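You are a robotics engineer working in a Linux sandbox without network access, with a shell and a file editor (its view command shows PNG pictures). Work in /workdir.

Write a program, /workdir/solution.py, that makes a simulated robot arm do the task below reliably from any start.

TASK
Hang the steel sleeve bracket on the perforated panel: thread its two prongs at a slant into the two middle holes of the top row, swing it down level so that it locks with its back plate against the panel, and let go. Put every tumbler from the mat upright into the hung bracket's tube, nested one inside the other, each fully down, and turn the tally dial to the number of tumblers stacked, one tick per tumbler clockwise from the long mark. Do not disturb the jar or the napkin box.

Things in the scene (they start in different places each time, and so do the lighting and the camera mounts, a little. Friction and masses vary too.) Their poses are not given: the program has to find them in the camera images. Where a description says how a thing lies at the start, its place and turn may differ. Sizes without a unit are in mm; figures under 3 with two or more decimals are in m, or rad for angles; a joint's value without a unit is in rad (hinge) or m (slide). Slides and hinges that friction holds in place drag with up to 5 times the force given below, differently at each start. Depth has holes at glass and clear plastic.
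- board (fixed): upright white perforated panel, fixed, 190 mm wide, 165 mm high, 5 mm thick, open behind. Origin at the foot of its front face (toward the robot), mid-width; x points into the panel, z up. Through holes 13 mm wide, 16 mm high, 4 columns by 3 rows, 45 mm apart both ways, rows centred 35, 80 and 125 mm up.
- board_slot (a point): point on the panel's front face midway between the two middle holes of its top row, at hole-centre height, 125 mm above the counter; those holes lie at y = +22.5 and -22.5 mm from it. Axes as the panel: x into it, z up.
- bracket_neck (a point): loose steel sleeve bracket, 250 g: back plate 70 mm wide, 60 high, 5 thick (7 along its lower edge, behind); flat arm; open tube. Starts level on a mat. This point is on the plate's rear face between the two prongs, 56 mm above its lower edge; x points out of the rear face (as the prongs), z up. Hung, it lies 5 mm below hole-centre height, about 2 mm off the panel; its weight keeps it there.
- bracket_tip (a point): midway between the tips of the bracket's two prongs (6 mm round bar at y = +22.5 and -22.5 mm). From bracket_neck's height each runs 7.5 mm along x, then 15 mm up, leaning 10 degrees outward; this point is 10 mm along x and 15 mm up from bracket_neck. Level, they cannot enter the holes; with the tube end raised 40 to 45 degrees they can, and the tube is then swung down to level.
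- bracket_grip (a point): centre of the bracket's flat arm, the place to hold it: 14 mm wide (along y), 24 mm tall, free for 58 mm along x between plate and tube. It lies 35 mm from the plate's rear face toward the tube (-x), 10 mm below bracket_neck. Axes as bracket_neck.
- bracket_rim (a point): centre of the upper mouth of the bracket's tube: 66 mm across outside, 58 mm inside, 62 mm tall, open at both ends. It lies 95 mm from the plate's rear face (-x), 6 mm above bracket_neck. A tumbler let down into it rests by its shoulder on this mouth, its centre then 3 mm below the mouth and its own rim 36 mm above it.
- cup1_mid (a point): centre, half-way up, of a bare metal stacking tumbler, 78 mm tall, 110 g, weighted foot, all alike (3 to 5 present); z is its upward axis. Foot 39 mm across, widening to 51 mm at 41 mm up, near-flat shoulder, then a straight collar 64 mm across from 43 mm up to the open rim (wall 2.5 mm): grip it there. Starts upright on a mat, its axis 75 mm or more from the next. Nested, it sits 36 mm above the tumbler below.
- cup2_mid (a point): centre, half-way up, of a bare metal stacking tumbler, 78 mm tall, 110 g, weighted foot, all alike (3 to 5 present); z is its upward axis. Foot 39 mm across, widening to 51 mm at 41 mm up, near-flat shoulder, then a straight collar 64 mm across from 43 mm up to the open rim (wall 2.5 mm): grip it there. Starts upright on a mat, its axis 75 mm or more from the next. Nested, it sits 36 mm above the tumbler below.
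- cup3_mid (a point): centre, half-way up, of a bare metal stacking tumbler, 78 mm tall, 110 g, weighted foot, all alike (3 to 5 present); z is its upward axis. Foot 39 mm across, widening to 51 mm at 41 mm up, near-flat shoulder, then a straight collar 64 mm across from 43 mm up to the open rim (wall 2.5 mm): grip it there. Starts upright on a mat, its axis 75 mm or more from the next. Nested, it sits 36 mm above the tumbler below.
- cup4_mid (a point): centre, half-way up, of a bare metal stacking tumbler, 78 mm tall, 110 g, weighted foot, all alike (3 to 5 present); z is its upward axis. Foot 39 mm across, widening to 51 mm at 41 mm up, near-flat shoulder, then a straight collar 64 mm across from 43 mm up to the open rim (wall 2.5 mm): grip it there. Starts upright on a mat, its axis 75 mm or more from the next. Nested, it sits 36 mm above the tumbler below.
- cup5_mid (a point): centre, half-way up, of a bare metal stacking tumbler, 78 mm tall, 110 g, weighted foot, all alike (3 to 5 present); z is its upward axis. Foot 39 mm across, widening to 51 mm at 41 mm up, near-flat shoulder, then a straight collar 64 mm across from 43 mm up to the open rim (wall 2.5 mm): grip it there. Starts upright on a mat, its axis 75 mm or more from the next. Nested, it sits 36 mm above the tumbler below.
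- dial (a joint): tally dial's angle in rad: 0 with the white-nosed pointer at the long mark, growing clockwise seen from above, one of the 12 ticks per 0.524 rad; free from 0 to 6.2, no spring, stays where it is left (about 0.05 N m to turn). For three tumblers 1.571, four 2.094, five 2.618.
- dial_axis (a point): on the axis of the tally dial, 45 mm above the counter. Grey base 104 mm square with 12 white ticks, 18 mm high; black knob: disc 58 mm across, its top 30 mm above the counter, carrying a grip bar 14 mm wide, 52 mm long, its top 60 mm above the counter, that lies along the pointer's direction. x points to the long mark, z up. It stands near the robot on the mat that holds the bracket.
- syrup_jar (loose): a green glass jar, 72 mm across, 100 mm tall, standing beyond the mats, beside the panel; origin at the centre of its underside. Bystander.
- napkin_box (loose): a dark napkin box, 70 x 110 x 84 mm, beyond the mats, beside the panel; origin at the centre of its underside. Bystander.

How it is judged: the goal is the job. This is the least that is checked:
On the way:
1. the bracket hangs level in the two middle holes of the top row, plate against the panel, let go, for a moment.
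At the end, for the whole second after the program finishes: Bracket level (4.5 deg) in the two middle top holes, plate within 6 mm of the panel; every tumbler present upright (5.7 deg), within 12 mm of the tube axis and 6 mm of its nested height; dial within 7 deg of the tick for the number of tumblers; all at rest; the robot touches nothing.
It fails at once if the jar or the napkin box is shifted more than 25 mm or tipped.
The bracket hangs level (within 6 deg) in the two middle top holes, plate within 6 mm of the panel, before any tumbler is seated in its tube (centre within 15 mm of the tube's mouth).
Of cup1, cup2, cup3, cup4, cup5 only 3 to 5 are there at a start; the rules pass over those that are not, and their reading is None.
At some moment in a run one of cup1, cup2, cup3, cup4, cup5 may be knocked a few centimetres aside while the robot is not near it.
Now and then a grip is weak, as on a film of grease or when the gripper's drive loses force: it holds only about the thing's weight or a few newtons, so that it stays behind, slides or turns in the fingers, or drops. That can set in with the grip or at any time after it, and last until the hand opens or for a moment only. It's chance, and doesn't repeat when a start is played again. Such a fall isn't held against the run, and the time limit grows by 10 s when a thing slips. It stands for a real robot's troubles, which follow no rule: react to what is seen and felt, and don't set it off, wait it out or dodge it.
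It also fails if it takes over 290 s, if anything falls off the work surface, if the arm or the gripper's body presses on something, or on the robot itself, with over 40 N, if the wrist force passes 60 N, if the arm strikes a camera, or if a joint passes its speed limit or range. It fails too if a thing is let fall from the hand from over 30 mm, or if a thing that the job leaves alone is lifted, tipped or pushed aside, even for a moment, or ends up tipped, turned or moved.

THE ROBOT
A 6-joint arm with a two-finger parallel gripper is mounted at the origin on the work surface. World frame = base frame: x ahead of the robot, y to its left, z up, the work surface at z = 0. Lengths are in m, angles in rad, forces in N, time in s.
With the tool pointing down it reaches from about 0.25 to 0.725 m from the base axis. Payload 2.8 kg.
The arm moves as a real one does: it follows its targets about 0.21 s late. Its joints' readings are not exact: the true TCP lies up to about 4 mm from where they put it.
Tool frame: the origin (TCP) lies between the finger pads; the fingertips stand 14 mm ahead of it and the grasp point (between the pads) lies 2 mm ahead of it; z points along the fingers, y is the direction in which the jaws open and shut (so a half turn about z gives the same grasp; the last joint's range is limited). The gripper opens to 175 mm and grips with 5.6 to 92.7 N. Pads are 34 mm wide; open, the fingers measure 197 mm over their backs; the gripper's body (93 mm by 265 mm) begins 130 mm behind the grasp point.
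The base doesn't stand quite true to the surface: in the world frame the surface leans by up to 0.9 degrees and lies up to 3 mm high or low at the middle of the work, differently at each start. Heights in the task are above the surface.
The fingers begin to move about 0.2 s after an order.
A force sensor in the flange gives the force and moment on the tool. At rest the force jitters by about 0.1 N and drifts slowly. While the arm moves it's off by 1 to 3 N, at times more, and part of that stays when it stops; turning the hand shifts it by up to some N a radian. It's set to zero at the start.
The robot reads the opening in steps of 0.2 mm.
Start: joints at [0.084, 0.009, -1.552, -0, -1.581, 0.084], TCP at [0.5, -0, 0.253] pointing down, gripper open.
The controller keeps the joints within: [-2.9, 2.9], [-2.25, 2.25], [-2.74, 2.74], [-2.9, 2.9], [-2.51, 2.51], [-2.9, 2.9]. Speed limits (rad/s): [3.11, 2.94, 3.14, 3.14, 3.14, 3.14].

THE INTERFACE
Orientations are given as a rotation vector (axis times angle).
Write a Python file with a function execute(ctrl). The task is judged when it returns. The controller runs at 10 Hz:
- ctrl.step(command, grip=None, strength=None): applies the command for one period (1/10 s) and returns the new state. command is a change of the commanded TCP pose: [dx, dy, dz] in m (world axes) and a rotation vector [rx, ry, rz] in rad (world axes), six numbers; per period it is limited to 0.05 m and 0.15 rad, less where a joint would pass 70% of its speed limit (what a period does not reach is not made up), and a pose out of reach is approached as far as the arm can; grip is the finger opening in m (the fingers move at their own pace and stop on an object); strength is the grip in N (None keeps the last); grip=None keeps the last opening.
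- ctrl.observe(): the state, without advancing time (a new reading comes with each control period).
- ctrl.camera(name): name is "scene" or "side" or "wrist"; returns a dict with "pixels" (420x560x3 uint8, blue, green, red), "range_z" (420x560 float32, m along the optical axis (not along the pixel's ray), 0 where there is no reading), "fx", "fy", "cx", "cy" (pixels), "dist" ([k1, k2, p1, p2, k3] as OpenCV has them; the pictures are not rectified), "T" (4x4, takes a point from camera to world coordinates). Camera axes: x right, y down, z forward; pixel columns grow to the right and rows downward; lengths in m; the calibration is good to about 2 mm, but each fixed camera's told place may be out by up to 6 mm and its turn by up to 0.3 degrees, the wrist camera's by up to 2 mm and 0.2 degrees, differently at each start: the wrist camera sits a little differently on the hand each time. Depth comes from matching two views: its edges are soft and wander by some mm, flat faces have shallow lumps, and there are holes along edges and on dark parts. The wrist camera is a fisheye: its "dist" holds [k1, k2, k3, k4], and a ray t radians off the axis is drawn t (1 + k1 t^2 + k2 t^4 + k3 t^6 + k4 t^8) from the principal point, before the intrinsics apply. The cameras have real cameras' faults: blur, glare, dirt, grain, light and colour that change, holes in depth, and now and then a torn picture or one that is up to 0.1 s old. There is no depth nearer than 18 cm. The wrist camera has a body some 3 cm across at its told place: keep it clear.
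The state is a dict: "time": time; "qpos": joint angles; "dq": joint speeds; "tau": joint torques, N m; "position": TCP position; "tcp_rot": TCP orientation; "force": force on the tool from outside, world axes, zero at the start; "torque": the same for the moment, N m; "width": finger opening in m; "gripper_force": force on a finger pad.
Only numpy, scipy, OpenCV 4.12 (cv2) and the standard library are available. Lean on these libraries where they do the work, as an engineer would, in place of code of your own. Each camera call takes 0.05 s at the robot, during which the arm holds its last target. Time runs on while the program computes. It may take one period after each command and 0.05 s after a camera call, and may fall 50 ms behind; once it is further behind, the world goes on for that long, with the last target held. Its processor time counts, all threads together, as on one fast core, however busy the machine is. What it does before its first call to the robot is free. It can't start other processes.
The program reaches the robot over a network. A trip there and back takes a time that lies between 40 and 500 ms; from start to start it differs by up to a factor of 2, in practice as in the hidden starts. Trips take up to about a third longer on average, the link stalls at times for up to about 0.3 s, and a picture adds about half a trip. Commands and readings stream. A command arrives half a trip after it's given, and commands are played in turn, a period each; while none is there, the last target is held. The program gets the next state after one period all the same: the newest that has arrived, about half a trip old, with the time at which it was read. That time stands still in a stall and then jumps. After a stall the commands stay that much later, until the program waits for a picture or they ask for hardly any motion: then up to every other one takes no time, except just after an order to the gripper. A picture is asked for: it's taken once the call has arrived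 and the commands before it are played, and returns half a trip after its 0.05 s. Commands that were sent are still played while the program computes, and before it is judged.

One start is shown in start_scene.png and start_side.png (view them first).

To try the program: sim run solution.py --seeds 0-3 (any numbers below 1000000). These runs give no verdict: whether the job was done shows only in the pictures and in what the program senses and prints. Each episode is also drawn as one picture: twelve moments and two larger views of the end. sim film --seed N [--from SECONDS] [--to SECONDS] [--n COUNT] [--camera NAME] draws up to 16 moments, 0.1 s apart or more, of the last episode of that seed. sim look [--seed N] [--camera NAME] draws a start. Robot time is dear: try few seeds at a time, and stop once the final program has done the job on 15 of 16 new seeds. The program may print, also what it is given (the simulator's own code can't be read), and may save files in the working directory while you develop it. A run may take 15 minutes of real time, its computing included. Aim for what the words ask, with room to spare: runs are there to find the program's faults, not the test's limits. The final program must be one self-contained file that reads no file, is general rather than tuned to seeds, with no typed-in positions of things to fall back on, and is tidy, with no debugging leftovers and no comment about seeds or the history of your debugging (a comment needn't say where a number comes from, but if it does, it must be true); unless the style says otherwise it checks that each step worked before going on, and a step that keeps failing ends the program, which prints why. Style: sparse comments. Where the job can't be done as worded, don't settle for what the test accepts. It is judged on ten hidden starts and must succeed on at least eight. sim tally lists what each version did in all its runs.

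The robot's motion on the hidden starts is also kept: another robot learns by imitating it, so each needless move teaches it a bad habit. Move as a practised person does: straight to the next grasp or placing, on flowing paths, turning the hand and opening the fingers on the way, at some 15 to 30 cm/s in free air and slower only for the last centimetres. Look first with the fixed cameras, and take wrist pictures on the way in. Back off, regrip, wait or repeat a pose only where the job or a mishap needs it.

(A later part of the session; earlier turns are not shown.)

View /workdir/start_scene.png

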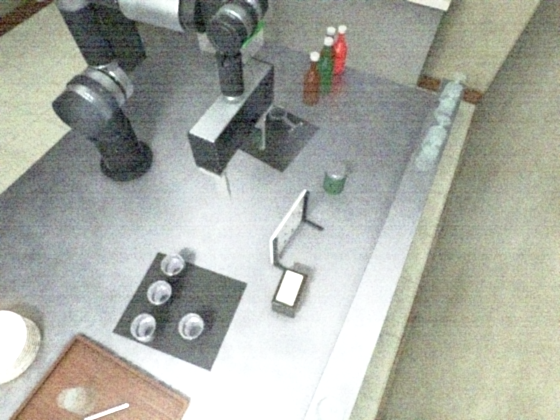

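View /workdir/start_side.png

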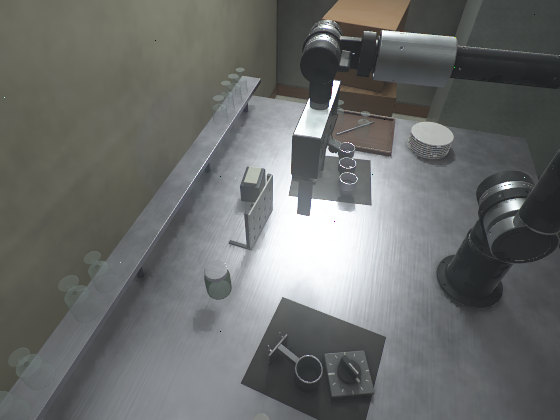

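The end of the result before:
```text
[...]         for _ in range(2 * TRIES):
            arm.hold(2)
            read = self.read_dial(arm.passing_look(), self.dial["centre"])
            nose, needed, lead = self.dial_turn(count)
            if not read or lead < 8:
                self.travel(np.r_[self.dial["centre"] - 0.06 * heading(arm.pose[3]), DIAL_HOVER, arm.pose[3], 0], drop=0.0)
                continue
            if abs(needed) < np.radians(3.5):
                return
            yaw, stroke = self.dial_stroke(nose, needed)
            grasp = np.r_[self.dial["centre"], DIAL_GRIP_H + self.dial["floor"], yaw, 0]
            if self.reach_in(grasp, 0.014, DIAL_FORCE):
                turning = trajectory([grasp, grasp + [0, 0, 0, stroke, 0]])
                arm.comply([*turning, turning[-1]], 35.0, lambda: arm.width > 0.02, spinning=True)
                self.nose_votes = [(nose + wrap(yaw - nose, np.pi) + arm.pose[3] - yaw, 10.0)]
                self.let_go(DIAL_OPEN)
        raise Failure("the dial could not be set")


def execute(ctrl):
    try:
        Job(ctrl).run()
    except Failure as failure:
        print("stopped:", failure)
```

```bash
cd /workdir && wc -l solution.py && sed -n 1,520p solution.py
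```

```bash
cd /workdir && sed -n 520,1000p solution.py
```

```bash
cd /workdir && sed -n 1000,1430p solution.py; sim tally
```

```text
1424 solution.py
"""Hang the sleeve bracket, nest the tumblers in its tube and set the tally dial.

Everything is in the counter frame: the world frame levelled so that the counter is z = 0.
A pose is (x, y, z, yaw, pitch); positive pitch tips the x axis down. The hand frame has its
origin at the TCP, its fingers along -z, its jaws along y and the camera on the +x side.
"""
from itertools import product
from typing import Callable, NamedTuple

import cv2
import numpy as np
from scipy import ndimage, signal
from scipy.optimize import least_squares
from scipy.spatial.distance import cdist
from scipy.spatial.transform import Rotation

cv2.setNumThreads(1)

DT = 0.1
SPEED, TURN_RATE, ACCEL = 0.28, 1.2, 0.7
SHOULDER_H, UPPER_ARM, FOREARM, HAND_LENGTH = 0.289, 0.351, 0.495, 0.393
WRIST_RANGE, SENSOR_LEVER = 2.84, 0.27
TOOL_IN_HAND = np.diag([1.0, -1.0, -1.0, 1.0])
AREA_LO, AREA_HI, CELL = np.array([0.18, -0.56]), np.array([0.86, 0.56]), 0.003
CAMERAS = "wrist", "scene", "side"
ALL_AXES = [0, 1, 2, 3, 4, 5]
TRIES = 4

RING_R = 0.031
CUP_H, CUP_NEST, CUP_GRIP_DEPTH = 0.078, 0.036, 0.017
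CUP_OPEN, CUP_FORCE, CUP_HOVER = 0.084, 13.0, 0.14

NECK_H, SLOT_H = 0.056, 0.125
MOUTH = np.array([-0.095, 0.0, 0.006])
HUNG = np.array([-0.002, 0.0, -0.005])
# The hand leans toward the tube, so that it stands nearly upright while the bracket is slanted.
LEANS = np.radians([32, 26, 20, 14, 8, 0, -12, -24])
BRACKET_OPEN, BRACKET_FORCE = 0.045, 40.0
# The neck's way about the slot, mid-way between the holes' edges: x and z in mm, slant in degrees.
THREAD = [(-25, -4.5, 44), (-18, -3.4, 44), (-12, -1.2, 44), (-8, 1.4, 44), (-6, 2.8, 44), (-3.5, 3.4, 44)]
SWING = [(-3.5, 3.4, 44), (-2.9, 2.3, 30), (-2.2, 0.9, 20), (-1.7, -1.0, 10), (-1.5, -2.4, 5), (-1.7, -3.8, 1.5)]

TICK = np.pi / 6
DIAL_OPEN, DIAL_FORCE, DIAL_GRIP_H, DIAL_HOVER = 0.048, 18.0, 0.05, 0.14


class Failure(Exception):
    pass


# ---------------------------------------------------------------- geometry

def wrap(angle, period=2 * np.pi):
    return (angle + period / 2) % period - period / 2


def heading(yaw):
    return np.array([np.cos(yaw), np.sin(yaw)])


def turn(yaw, pitch=0.0):
    return Rotation.from_euler("ZY", [yaw, pitch]).as_matrix()


def frame(position, rotation=np.eye(3)):
    T = np.eye(4)
    T[:3, :3], T[:3, 3] = rotation, position
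    return T


def pose_frame(pose):
    return frame(pose[:3], turn(*pose[3:]))


def yaw_of(T):
    return np.arctan2(-T[0, 1], T[1, 1])


def pitch_of(T):
    return np.arctan2(-T[2, 0], T[2, 2])


def tilt_of(T):
    return np.arccos(np.clip(T[2, 2], -1, 1))


def apply(T, points):
    return points @ T[:3, :3].T + T[:3, 3]


def local(T, points):
    return (points - T[:3, 3]) @ T[:3, :3]


def raised(pose, height):
    return pose + [0, 0, height, 0, 0]


def withdrawn(pose, distance):
    return pose + np.r_[turn(*pose[3:])[:, 2] * distance, 0, 0]


def apart(a, b):
    return np.linalg.norm(a[..., :2] - b[..., :2], axis=-1)


# ---------------------------------------------------------------- shapes, as signed distances

def box_distance(p, low, high):
    q = np.maximum(np.subtract(low, p), np.subtract(p, high))
    return np.linalg.norm(np.maximum(q, 0), axis=-1) + np.minimum(q.max(-1), 0)


def line_distance(p, a, b):
    along = np.subtract(b, a)
    share = np.clip((p - a) @ along / (along @ along), 0, 1)
    return np.linalg.norm(p - a - share[:, None] * along, axis=1)


def revolved(p):
    return np.c_[np.hypot(p[:, 0], p[:, 1]), p[:, 2]]


def bracket_distance(p):
    """Origin at the neck."""
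    p = np.c_[p[:, 0], np.abs(p[:, 1]), p[:, 2]]
    return np.minimum.reduce([
        box_distance(p, (-0.005, -0.035, -0.056), (0, 0.035, 0.004)),
        box_distance(p, (-0.064, -0.007, -0.022), (-0.002, 0.007, 0.002)),
        box_distance(revolved(p - MOUTH), (0.029, -0.062), (0.033, 0)),
        line_distance(p, (0, 0.0225, 0), (0.0075, 0.0225, 0)) - 0.003,
        line_distance(p, (0.0075, 0.0225, 0), (0.0101, 0.0225, 0.0148)) - 0.003])


def cup_distance(p):
    """Origin at the centre of the rim."""
    q = revolved(p)
    return np.minimum.reduce([
        line_distance(q, (0.0308, -0.001), (0.0308, -0.034)),
        line_distance(q, (0.0308, -0.034), (0.0243, -0.036)),
        line_distance(q, (0.0243, -0.036), (0.0183, -0.077))]) - 0.00125


def panel_distance(p):
    """The sheet and its two posts; origin at the slot."""
    p = np.c_[p[:, 0], np.abs(p[:, 1]), p[:, 2]]
    return np.minimum(box_distance(p, (0, -0.095, -SLOT_H), (0.005, 0.095, 0.04)),
                      box_distance(p, (0.002, 0.083, -SLOT_H), (0.017, 0.095, 0.04)))


def dial_distance(p):
    return box_distance(p, (-0.052, -0.052, -0.01), (0.052, 0.052, 0.018))


def knob_distance(p):
    return np.minimum(box_distance(revolved(p), (-0.029, 0), (0.029, 0.03)),
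                      box_distance(p, (-0.026, -0.007, 0), (0.026, 0.007, 0.06)))


def circle(x, z, radius, count=8):
    return np.c_[radius * heading(np.arange(count) * 2 * np.pi / count).T + [x, 0], np.full(count, z)]


class Shape(NamedTuple):
    distance: Callable
    outline: np.ndarray
    rests: list
    # Where and how wide to take it when it has toppled.
    waist: tuple
    girth: float


CUP = Shape(cup_distance, np.vstack([circle(0, 0, 0.032), circle(0, -0.035, 0.032), circle(0, -CUP_H, 0.0195)]),
            [turn(0, tilt) for tilt in np.radians([0, 74, 180])], (0, 0, -0.018), 0.064)
BRACKET = Shape(bracket_distance,
                np.vstack([circle(MOUTH[0], MOUTH[2], 0.033), circle(MOUTH[0], -NECK_H, 0.033),
                           *product([0], (-0.035, 0.035), (-NECK_H, 0.004)), *product([0.01], (-0.025, 0.025), [0.018])]),
                [Rotation.from_euler("x", roll, degrees=True).as_matrix() for roll in (0, 90, -90, 180)],
                (-0.064, 0, -0.032), 0.128)


def register(distance, points, T, free, stages=((0.012, 0.003), (0.004, 0.001))):
    """Refine a shape's frame T on a cloud; `free` picks from x, y, z, roll, pitch, yaw.

    Returns the frame and the points that lie on the shape, in that frame.
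    """
    def nudge(values):
        step = np.zeros(6)
        step[free] = values
        return frame(step[:3], Rotation.from_rotvec(step[3:] / 0.05).as_matrix())

    for reach, scale in stages:
        near = local(T, points)
        near = near[np.abs(distance(near)) < reach]
        if len(near) < 40:
            return T, near[:0]
        near = near[::len(near) // 1000 + 1]
        fit = least_squares(lambda values: distance(local(nudge(values), near)), np.zeros(len(free)),
                            loss="cauchy", f_scale=scale, x_scale=0.002, ftol=1e-3, gtol=None, max_nfev=12)
        T = T @ nudge(fit.x)
    near = local(T, points)
    return T, near[np.abs(distance(near)) < 0.002]


# ---------------------------------------------------------------- pictures

def in_area(points):
    x, y = points[:, 0], points[:, 1]
    return (x > AREA_LO[0]) & (x < AREA_HI[0]) & (y > AREA_LO[1]) & (y < AREA_HI[1])


def between(points, low, high):
    return points[(points[:, 2] > low) & (points[:, 2] < high)]


def around(points, centre, radius):
    points = points[np.abs(points[:, 0] - centre[0]) < radius]
    return points[apart(points[:, :2], centre[:2]) < radius]


def counter_plane(points):
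    """Robust fit of z = a x + b y + c to the counter; zeros if too little of it shows."""
    low = between(points[::11], -0.03, 0.03)
    low = low[in_area(low)]
    if len(low) < 200:
        return np.zeros(3)
    A = np.c_[low[:, :2], np.ones(len(low))]
    keep = np.abs(low[:, 2] - np.median(low[:, 2])) < 0.012
    for _ in range(4):
        plane = np.linalg.lstsq(A[keep], low[keep, 2], rcond=None)[0]
        off = np.abs(low[:, 2] - A @ plane)
        keep = off < 3.5 * np.median(off[keep]) + 1e-4
    return plane


class View:
    """One picture, with its depth as a point cloud without the fingers."""
    rays = {}

    def __init__(self, name, shot, to_counter, hand, width):
        self.K = np.array([[shot["fx"], 0, shot["cx"]], [0, shot["fy"], shot["cy"]], [0, 0, 1]])
        self.dist = np.asarray(shot["dist"], float)
        self.lens = cv2.fisheye if name == "wrist" else cv2
        self.T, self.hand = to_counter @ shot["T"], hand
        self.grey = cv2.cvtColor(shot["pixels"], cv2.COLOR_BGR2GRAY).astype(np.float32)
        self.depth = shot["range_z"]
        if name not in View.rays:
            rows, cols = self.depth.shape
            grid = np.mgrid[:rows, :cols][::-1].reshape(2, -1).T.astype(np.float32)
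            flat = self.lens.undistortPoints(grid[:, None].copy(), self.K, self.dist)[:, 0]
            View.rays[name] = np.c_[flat, np.ones(len(flat))].reshape(rows, cols, 3)
        self.ray = View.rays[name]
        points = self.cloud((self.depth > 0) & (self.depth < 1.8))
        p = np.abs(local(hand, points) - [0, 0, 0.06])
        finger = (p[:, 0] < 0.021) & (p[:, 2] < 0.078) & (np.abs(p[:, 1] - width / 2 - 0.006) < 0.0085)
        self.points = points[~finger & in_area(points)]
        self.plane = counter_plane(self.points)

    def cloud(self, mask):
        return apply(self.T, self.ray[mask] * self.depth[mask][:, None])

    def floor(self, xy):
        """The counter's height as this view sees it."""
        return xy[..., :2] @ self.plane[:2] + self.plane[2]

    def standing(self):
        """What stands on the counter, with heights above it."""
        points = self.points.copy()
        points[:, 2] -= self.floor(points)
        return between(points, 0.009, 0.2)

    def solid(self):
        """The cloud without the smear along depth edges."""
        spread = cv2.morphologyEx(self.depth, cv2.MORPH_GRADIENT, np.ones((3, 3)))
        return self.cloud((self.depth > 0) & (spread < 0.03 * self.depth))

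    def sample(self, image, spots, order=1):
        cam = local(self.T, spots.reshape(-1, 3))[:, None]
        pixels = self.lens.projectPoints(cam, np.zeros(3), np.zeros(3), self.K, self.dist)[0][:, 0]
        return ndimage.map_coordinates(image, pixels.T[::-1], order=order).reshape(spots.shape[:-1])

    def beyond(self, spots):
        """How far past each spot the camera sees; NaN where it has no reading."""
        seen, expected = self.sample(self.depth, spots, 0), local(self.T, spots)[..., 2]
        return np.where((seen > 0) & (expected > 0.05), seen - expected, np.nan)


# ---------------------------------------------------------------- finding things

def occupancy(points, low, high, grow=1):
    grid = np.zeros(np.ceil((AREA_HI - AREA_LO) / CELL).astype(int) + 1, np.float32)
    grid[tuple(((between(points, low, high)[:, :2] - AREA_LO) / CELL).astype(int).T)] = 1
    return cv2.dilate(grid, np.ones((grow, grow)))


def cell_centre(index):
    return AREA_LO + (np.asarray(index) + 0.5) * CELL


def annulus_mean(grid, inner, outer):
    n = int(outer / CELL) + 1
    r = np.hypot(*np.mgrid[-n:n + 1, -n:n + 1]) * CELL
    mask = ((r >= inner) & (r <= outer)).astype(np.float32)
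    return cv2.filter2D(grid, -1, mask / mask.sum())


def fit_ring(points, centre):
    """An open ring standing on the counter near `centre`, or None."""
    near = around(between(points, 0.046, 0.11), centre, RING_R + 0.014)
    if len(near) < 30:
        return None

    def off(c):
        return apart(near[:, :2], c) - RING_R

    centre = least_squares(off, centre, loss="cauchy", f_scale=0.002, x_scale=0.01, max_nfev=12).x
    wall = near[np.abs(off(centre)) < 0.005]
    if len(wall) < 30 or np.sum((off(centre) < -0.01) & (near[:, 2] > 0.052)) > 0.2 * len(wall):
        return None
    sector = (np.arctan2(*(wall[:, :2] - centre).T) % (2 * np.pi) / (2 * np.pi) * 24).astype(int)
    tops = ndimage.maximum(wall[:, 2], sector, np.unique(sector))
    body = local(frame([*centre, CUP_H]), around(between(points, 0, 0.11), centre, 0.04))
    top = np.median(tops)
    ring = dict(centre=centre, top=top, share=len(tops) / 24,
                is_cup=top > 0.064 and np.mean(np.abs(cup_distance(body)) < 0.006) > 0.76)
    return ring if ring["share"] > 0.6 and 0.05 < ring["top"] < 0.083 else None


def find_rings(points):
    score = annulus_mean(occupancy(points, 0.046, 0.09, 2), 0.028, 0.034)
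    score -= 2 * annulus_mean(occupancy(points, 0.052, 0.11), 0, 0.022)
    peaks = np.argwhere((score == cv2.dilate(score, np.ones((25, 25)))) & (score > 0.35))
    rings = []
    for peak in sorted(peaks, key=lambda peak: -score[tuple(peak)]):
        if all(apart(cell_centre(peak), ring["centre"]) > 0.056 for ring in rings):
            ring = fit_ring(points, cell_centre(peak))
            rings += [ring] if ring else []
    return rings


def find_arm(points, centre):
    """How much of a bracket's arm and plate adjoins the ring at `centre`, and its yaw."""
    band = occupancy(points, 0.04, 0.068, 2)
    yaws = np.radians(np.arange(0, 360, 2.0))

    def filled(spots):
        xy = np.asarray(spots) @ [1, 1j] * np.exp(1j * yaws)[:, None]
        index = (np.stack([xy.real, xy.imag], -1) + centre - AREA_LO) / CELL
        return ndimage.map_coordinates(band, np.moveaxis(index, -1, 0), order=1).mean(1)

    along = np.linspace(0.04, 0.086, 12)
    arm = filled(list(product(along, (-0.004, 0, 0.004))))
    plate = filled(list(product([0.0925], np.linspace(-0.03, 0.03, 11))))
    beside = filled(list(product(along[:-2], (-0.022, 0.022))))
    score = 0.7 * arm + 0.3 * plate - beside
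    return score.max(), wrap(yaws[score.argmax()])


def find_loose(clouds):
    """The standing bracket's neck frame (or None) and the standing tumblers' centres."""
    rings = []
    for rank, points in enumerate(clouds):
        for ring in find_rings(points):
            ring["arm"], ring["yaw"] = find_arm(points, ring["centre"]) if ring["top"] < 0.07 else (0, 0)
            rings.append(dict(ring, trust=ring["share"] - 0.08 * rank))
    tubes = [ring for ring in rings if ring["arm"] > 0.7 and ring["top"] < 0.066]
    tube = max(tubes, key=lambda ring: ring["arm"] + ring["trust"], default=None)
    cups = []
    for ring in sorted(rings, key=lambda ring: -ring["trust"]):
        taken = cups + ([tube["centre"]] if tube else [])
        if ring["is_cup"] and all(apart(ring["centre"], centre) > 0.056 for centre in taken):
            cups.append(ring["centre"])
    if tube is None:
        return None, cups
    return frame([*(tube["centre"] - MOUTH[0] * heading(tube["yaw"])), NECK_H], turn(tube["yaw"])), cups


def find_panel(points):
    """The slot's frame, roughly, or None."""
    labels, _ = ndimage.label(occupancy(points, 0.115, 0.175, 3))
    best, best_misfit = None, 0.06
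    for label in np.flatnonzero(np.bincount(labels.ravel()) > 100)[1:]:
        cells = cell_centre(np.argwhere(labels == label))
        box = cv2.boxPoints(cv2.minAreaRect(cells.astype(np.float32) * 1000)).astype(float) / 1000
        short, long = sorted([box[1] - box[0], box[2] - box[1]], key=np.linalg.norm)
        misfit = abs(np.linalg.norm(long) - 0.2) + abs(np.linalg.norm(short) - 0.02)
        if misfit < best_misfit:
            centre = box.mean(0)
            yaw = np.arctan2(centre[1], centre[0])
            yaw += wrap(np.arctan2(long[0], -long[1]) - yaw, np.pi)
            best, best_misfit = frame([*(centre - 0.006 * heading(yaw)), SLOT_H], turn(yaw)), misfit
    if best is None:
        return None
    sheet = between(around(points, best[:3, 3], 0.13), 0.09, 0.175)
    return register(panel_distance, sheet, best, [0, 1, 5], ((0.02, 0.006), (0.008, 0.002)))[0]


def measure_slot(view, slot):
    """The slot's frame from a close view of the panel's front, or None."""
    points = around(view.points, slot[:3, 3], 0.12)
    inside = box_distance(local(slot, points), (-0.02, -0.08, -0.1), (0.02, 0.08, 0.03)) < 0
    slot, on = register(lambda p: p[:, 0], points[inside], slot, [0, 4, 5], ((0.02, 0.003), (0.003, 0.001)))
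    if len(on) < 800:
        return None
    # Sideways: match the panel's outline and hole columns to where the face shows.
    step = 0.0005
    y, z = np.meshgrid(np.arange(-240, 241) * step, np.arange(-0.06, 0.03, 0.003))
    past = view.beyond(apply(slot, np.stack([0 * y, y, z], -1)))
    face = np.where(np.abs(past) < 0.006, 1.0, -1.0)
    hole = (np.abs(wrap(y - 0.0225, 0.045)) < 0.0065) & (np.abs(wrap(z - 0.002, 0.045)) < 0.005)
    model = np.where((np.abs(y) < 0.095) & ~hole, 1.0, -1.0)
    shifts = np.arange(-40, 41)
    match = ndimage.gaussian_filter1d([np.mean(face * np.roll(model, s, 1)) for s in shifts], 2)
    if match.max() < 0.7:
        return None
    slot = slot @ frame([0, shifts[match.argmax()] * step, 0])
    p = local(slot, points)
    top = p[box_distance(p, (0.0005, -0.092, 0.03), (0.004, 0.092, 0.05)) < 0, 2]
    if len(top) < 60:
        return None
    rise = np.median(top[top > np.percentile(top, 80) - 0.002]) - 0.04
    return frame(apply(slot, np.array([0, 0, rise])), turn(yaw_of(slot)))


def measure_bracket(view, points, guesses):
    """The neck frame that fits the cloud best, starting from each guess in turn, or None."""
    best, best_count = None, 0
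    for guess in guesses:
        T, _ = register(bracket_distance, points, guess, ALL_AXES, ((0.012, 0.003),))
        # Either face of the thin plate fits: restart from behind to settle on the one the camera sees.
        behind = frame([-0.005 * np.sign(local(T, view.T[:3, 3])[0] + 0.0025), 0, 0])
        T, on = register(bracket_distance, points, T @ behind, ALL_AXES, ((0.008, 0.003), (0.004, 0.001)))
        toward = local(T, view.T[:3, 3]) - on
        on = on[bracket_distance(on + 0.008 * toward / np.linalg.norm(toward, axis=1, keepdims=True)) > -0.001]
        arm, plate = np.sum((on[:, 0] < -0.008) & (on[:, 0] > -0.06)), np.sum(on[:, 0] > -0.008)
        near = np.sum(np.abs(bracket_distance(local(T, points))) < 0.01)
        if min(arm, plate) > 80 and len(on) > max(best_count, 0.6 * near):
            best, best_count = T, len(on)
            if len(on) > 0.72 * near:
                break
    return best


def measure_cup(points, guess, least=300):
    """The frame of a tumbler's rim near the guess, or None."""
    points = between(around(points, guess[:3, 3], 0.06), guess[2, 3] - 0.09, guess[2, 3] + 0.03)
    T, on = register(cup_distance, points, guess, [0, 1, 2])
    near = np.sum(box_distance(revolved(local(T, points)), (0, -0.06), (0.037, 0.01)) < 0)
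    return T if len(on) > max(least, 0.6 * near) else None


def stack_count(views, mouth):
    """How many collars stand one on another above the tube's mouth."""
    for count in range(5, 0, -1):
        collar = mouth + circle(0, CUP_NEST * count - 0.01, RING_R, 24)
        past = np.concatenate([view.beyond(collar) for view in views])
        if np.sum(np.abs(past + 0.004) < 0.016) > max(np.sum(past > 0.018), 3):
            return count
    return 0


def strays(points, columns):
    """The points low on the counter that belong to none of the columns."""
    points = between(points, 0.012, 0.085)
    return points[np.all(apart(points[:, None], columns) > columns[:, 2] + 0.008, axis=1)]


def find_heap(points, size):
    """Centre of the largest heap among stray points, or None."""
    score = annulus_mean(occupancy(points, 0.028, 0.085, 2), 0, 0.04)
    if score.max() < 0.2:
        return None
    return around(points, cell_centre(np.unravel_index(score.argmax(), score.shape)), 0.85 * size)[:, :2].mean(0)


def measure_fallen(shape, points):
    """The frame of a shape that lies in one of its resting positions, or None."""
    guesses = []
    for rest, yaw in product(shape.rests, np.arange(16) * np.pi / 8):
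        outline = shape.outline @ (turn(yaw) @ rest).T
        guesses.append(frame([*(points.mean(0) - outline.mean(0))[:2], -outline[:, 2].min()], turn(yaw) @ rest))
    few = points[::len(points) // 400 + 1]
    guesses.sort(key=lambda T: np.minimum(np.abs(shape.distance(local(T, few))), 0.02).mean())
    stages = (0.03, 0.008), (0.012, 0.003), (0.004, 0.001)
    fits = [register(shape.distance, few, T, ALL_AXES, stages) for T in guesses[:8]]
    T, on = max(fits, key=lambda fit: len(fit[1]))
    return T if len(on) > 0.4 * len(few) else None


def find_dial(points, near):
    """Centre of a low square base with a bar on it, within a mat's width of `near`, or None."""
    score = annulus_mean(occupancy(points, 0.011, 0.036, 2), 0.02, 0.052)
    score += np.minimum(annulus_mean(occupancy(points, 0.046, 0.068, 2), 0, 0.018), 0.5)
    score[apart(cell_centre(np.moveaxis(np.indices(score.shape), 0, -1)), near) > 0.25] = 0
    return cell_centre(np.unravel_index(score.argmax(), score.shape)) if score.max() > 1.15 else None


def measure_dial(view, centre):
    """The dial's axis and its base's and bar's yaw, with votes on the long mark and the nose."""
    points = around(view.standing(), centre, 0.085)
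    base, bar = between(points, 0.012, 0.034), around(between(points, 0.048, 0.068), centre, 0.036)
    if len(base) < 200 or len(bar) < 25:
        return None
    centre = bar[:, :2].mean(0)
    along = np.linalg.svd(bar[:, :2] - centre, full_matrices=False)[2][0]
    knob = frame([*centre, 0], turn(np.arctan2(along[1], along[0])))
    knob, _ = register(knob_distance, around(between(points, 0.024, 0.068), centre, 0.036), knob, [0, 1, 2, 5])
    centre = knob[:2, 3]
    yaws = np.radians(np.arange(0, 90, 2.0))
    covered = [np.sum(np.abs((base[:, :2] - centre) @ turn(yaw)[:2, :2]).max(1) < 0.053) for yaw in yaws]
    yaw = yaws[ndimage.gaussian_filter1d(np.array(covered, float), 3, mode="wrap").argmax()]
    lift = view.floor(centre) + knob[2, 3]

    def streak(yaws, radii, height, flank):
        """Brightness of radial lines over their flanks; zero where they are hidden."""
        spots = (np.asarray(radii)[:, None] + [0, 1j * flank, -1j * flank]) * np.exp(1j * yaws)[:, None, None]
        spots = np.stack([spots.real + centre[0], spots.imag + centre[1], 0 * spots.real + height + lift], -1)
        grey = view.sample(view.grey, spots)
        hidden = np.any(view.beyond(spots) < -0.015, axis=-1)
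        return np.where(hidden, 0, grey[..., 0] - grey[..., 1:].max(-1)).mean(1)
```

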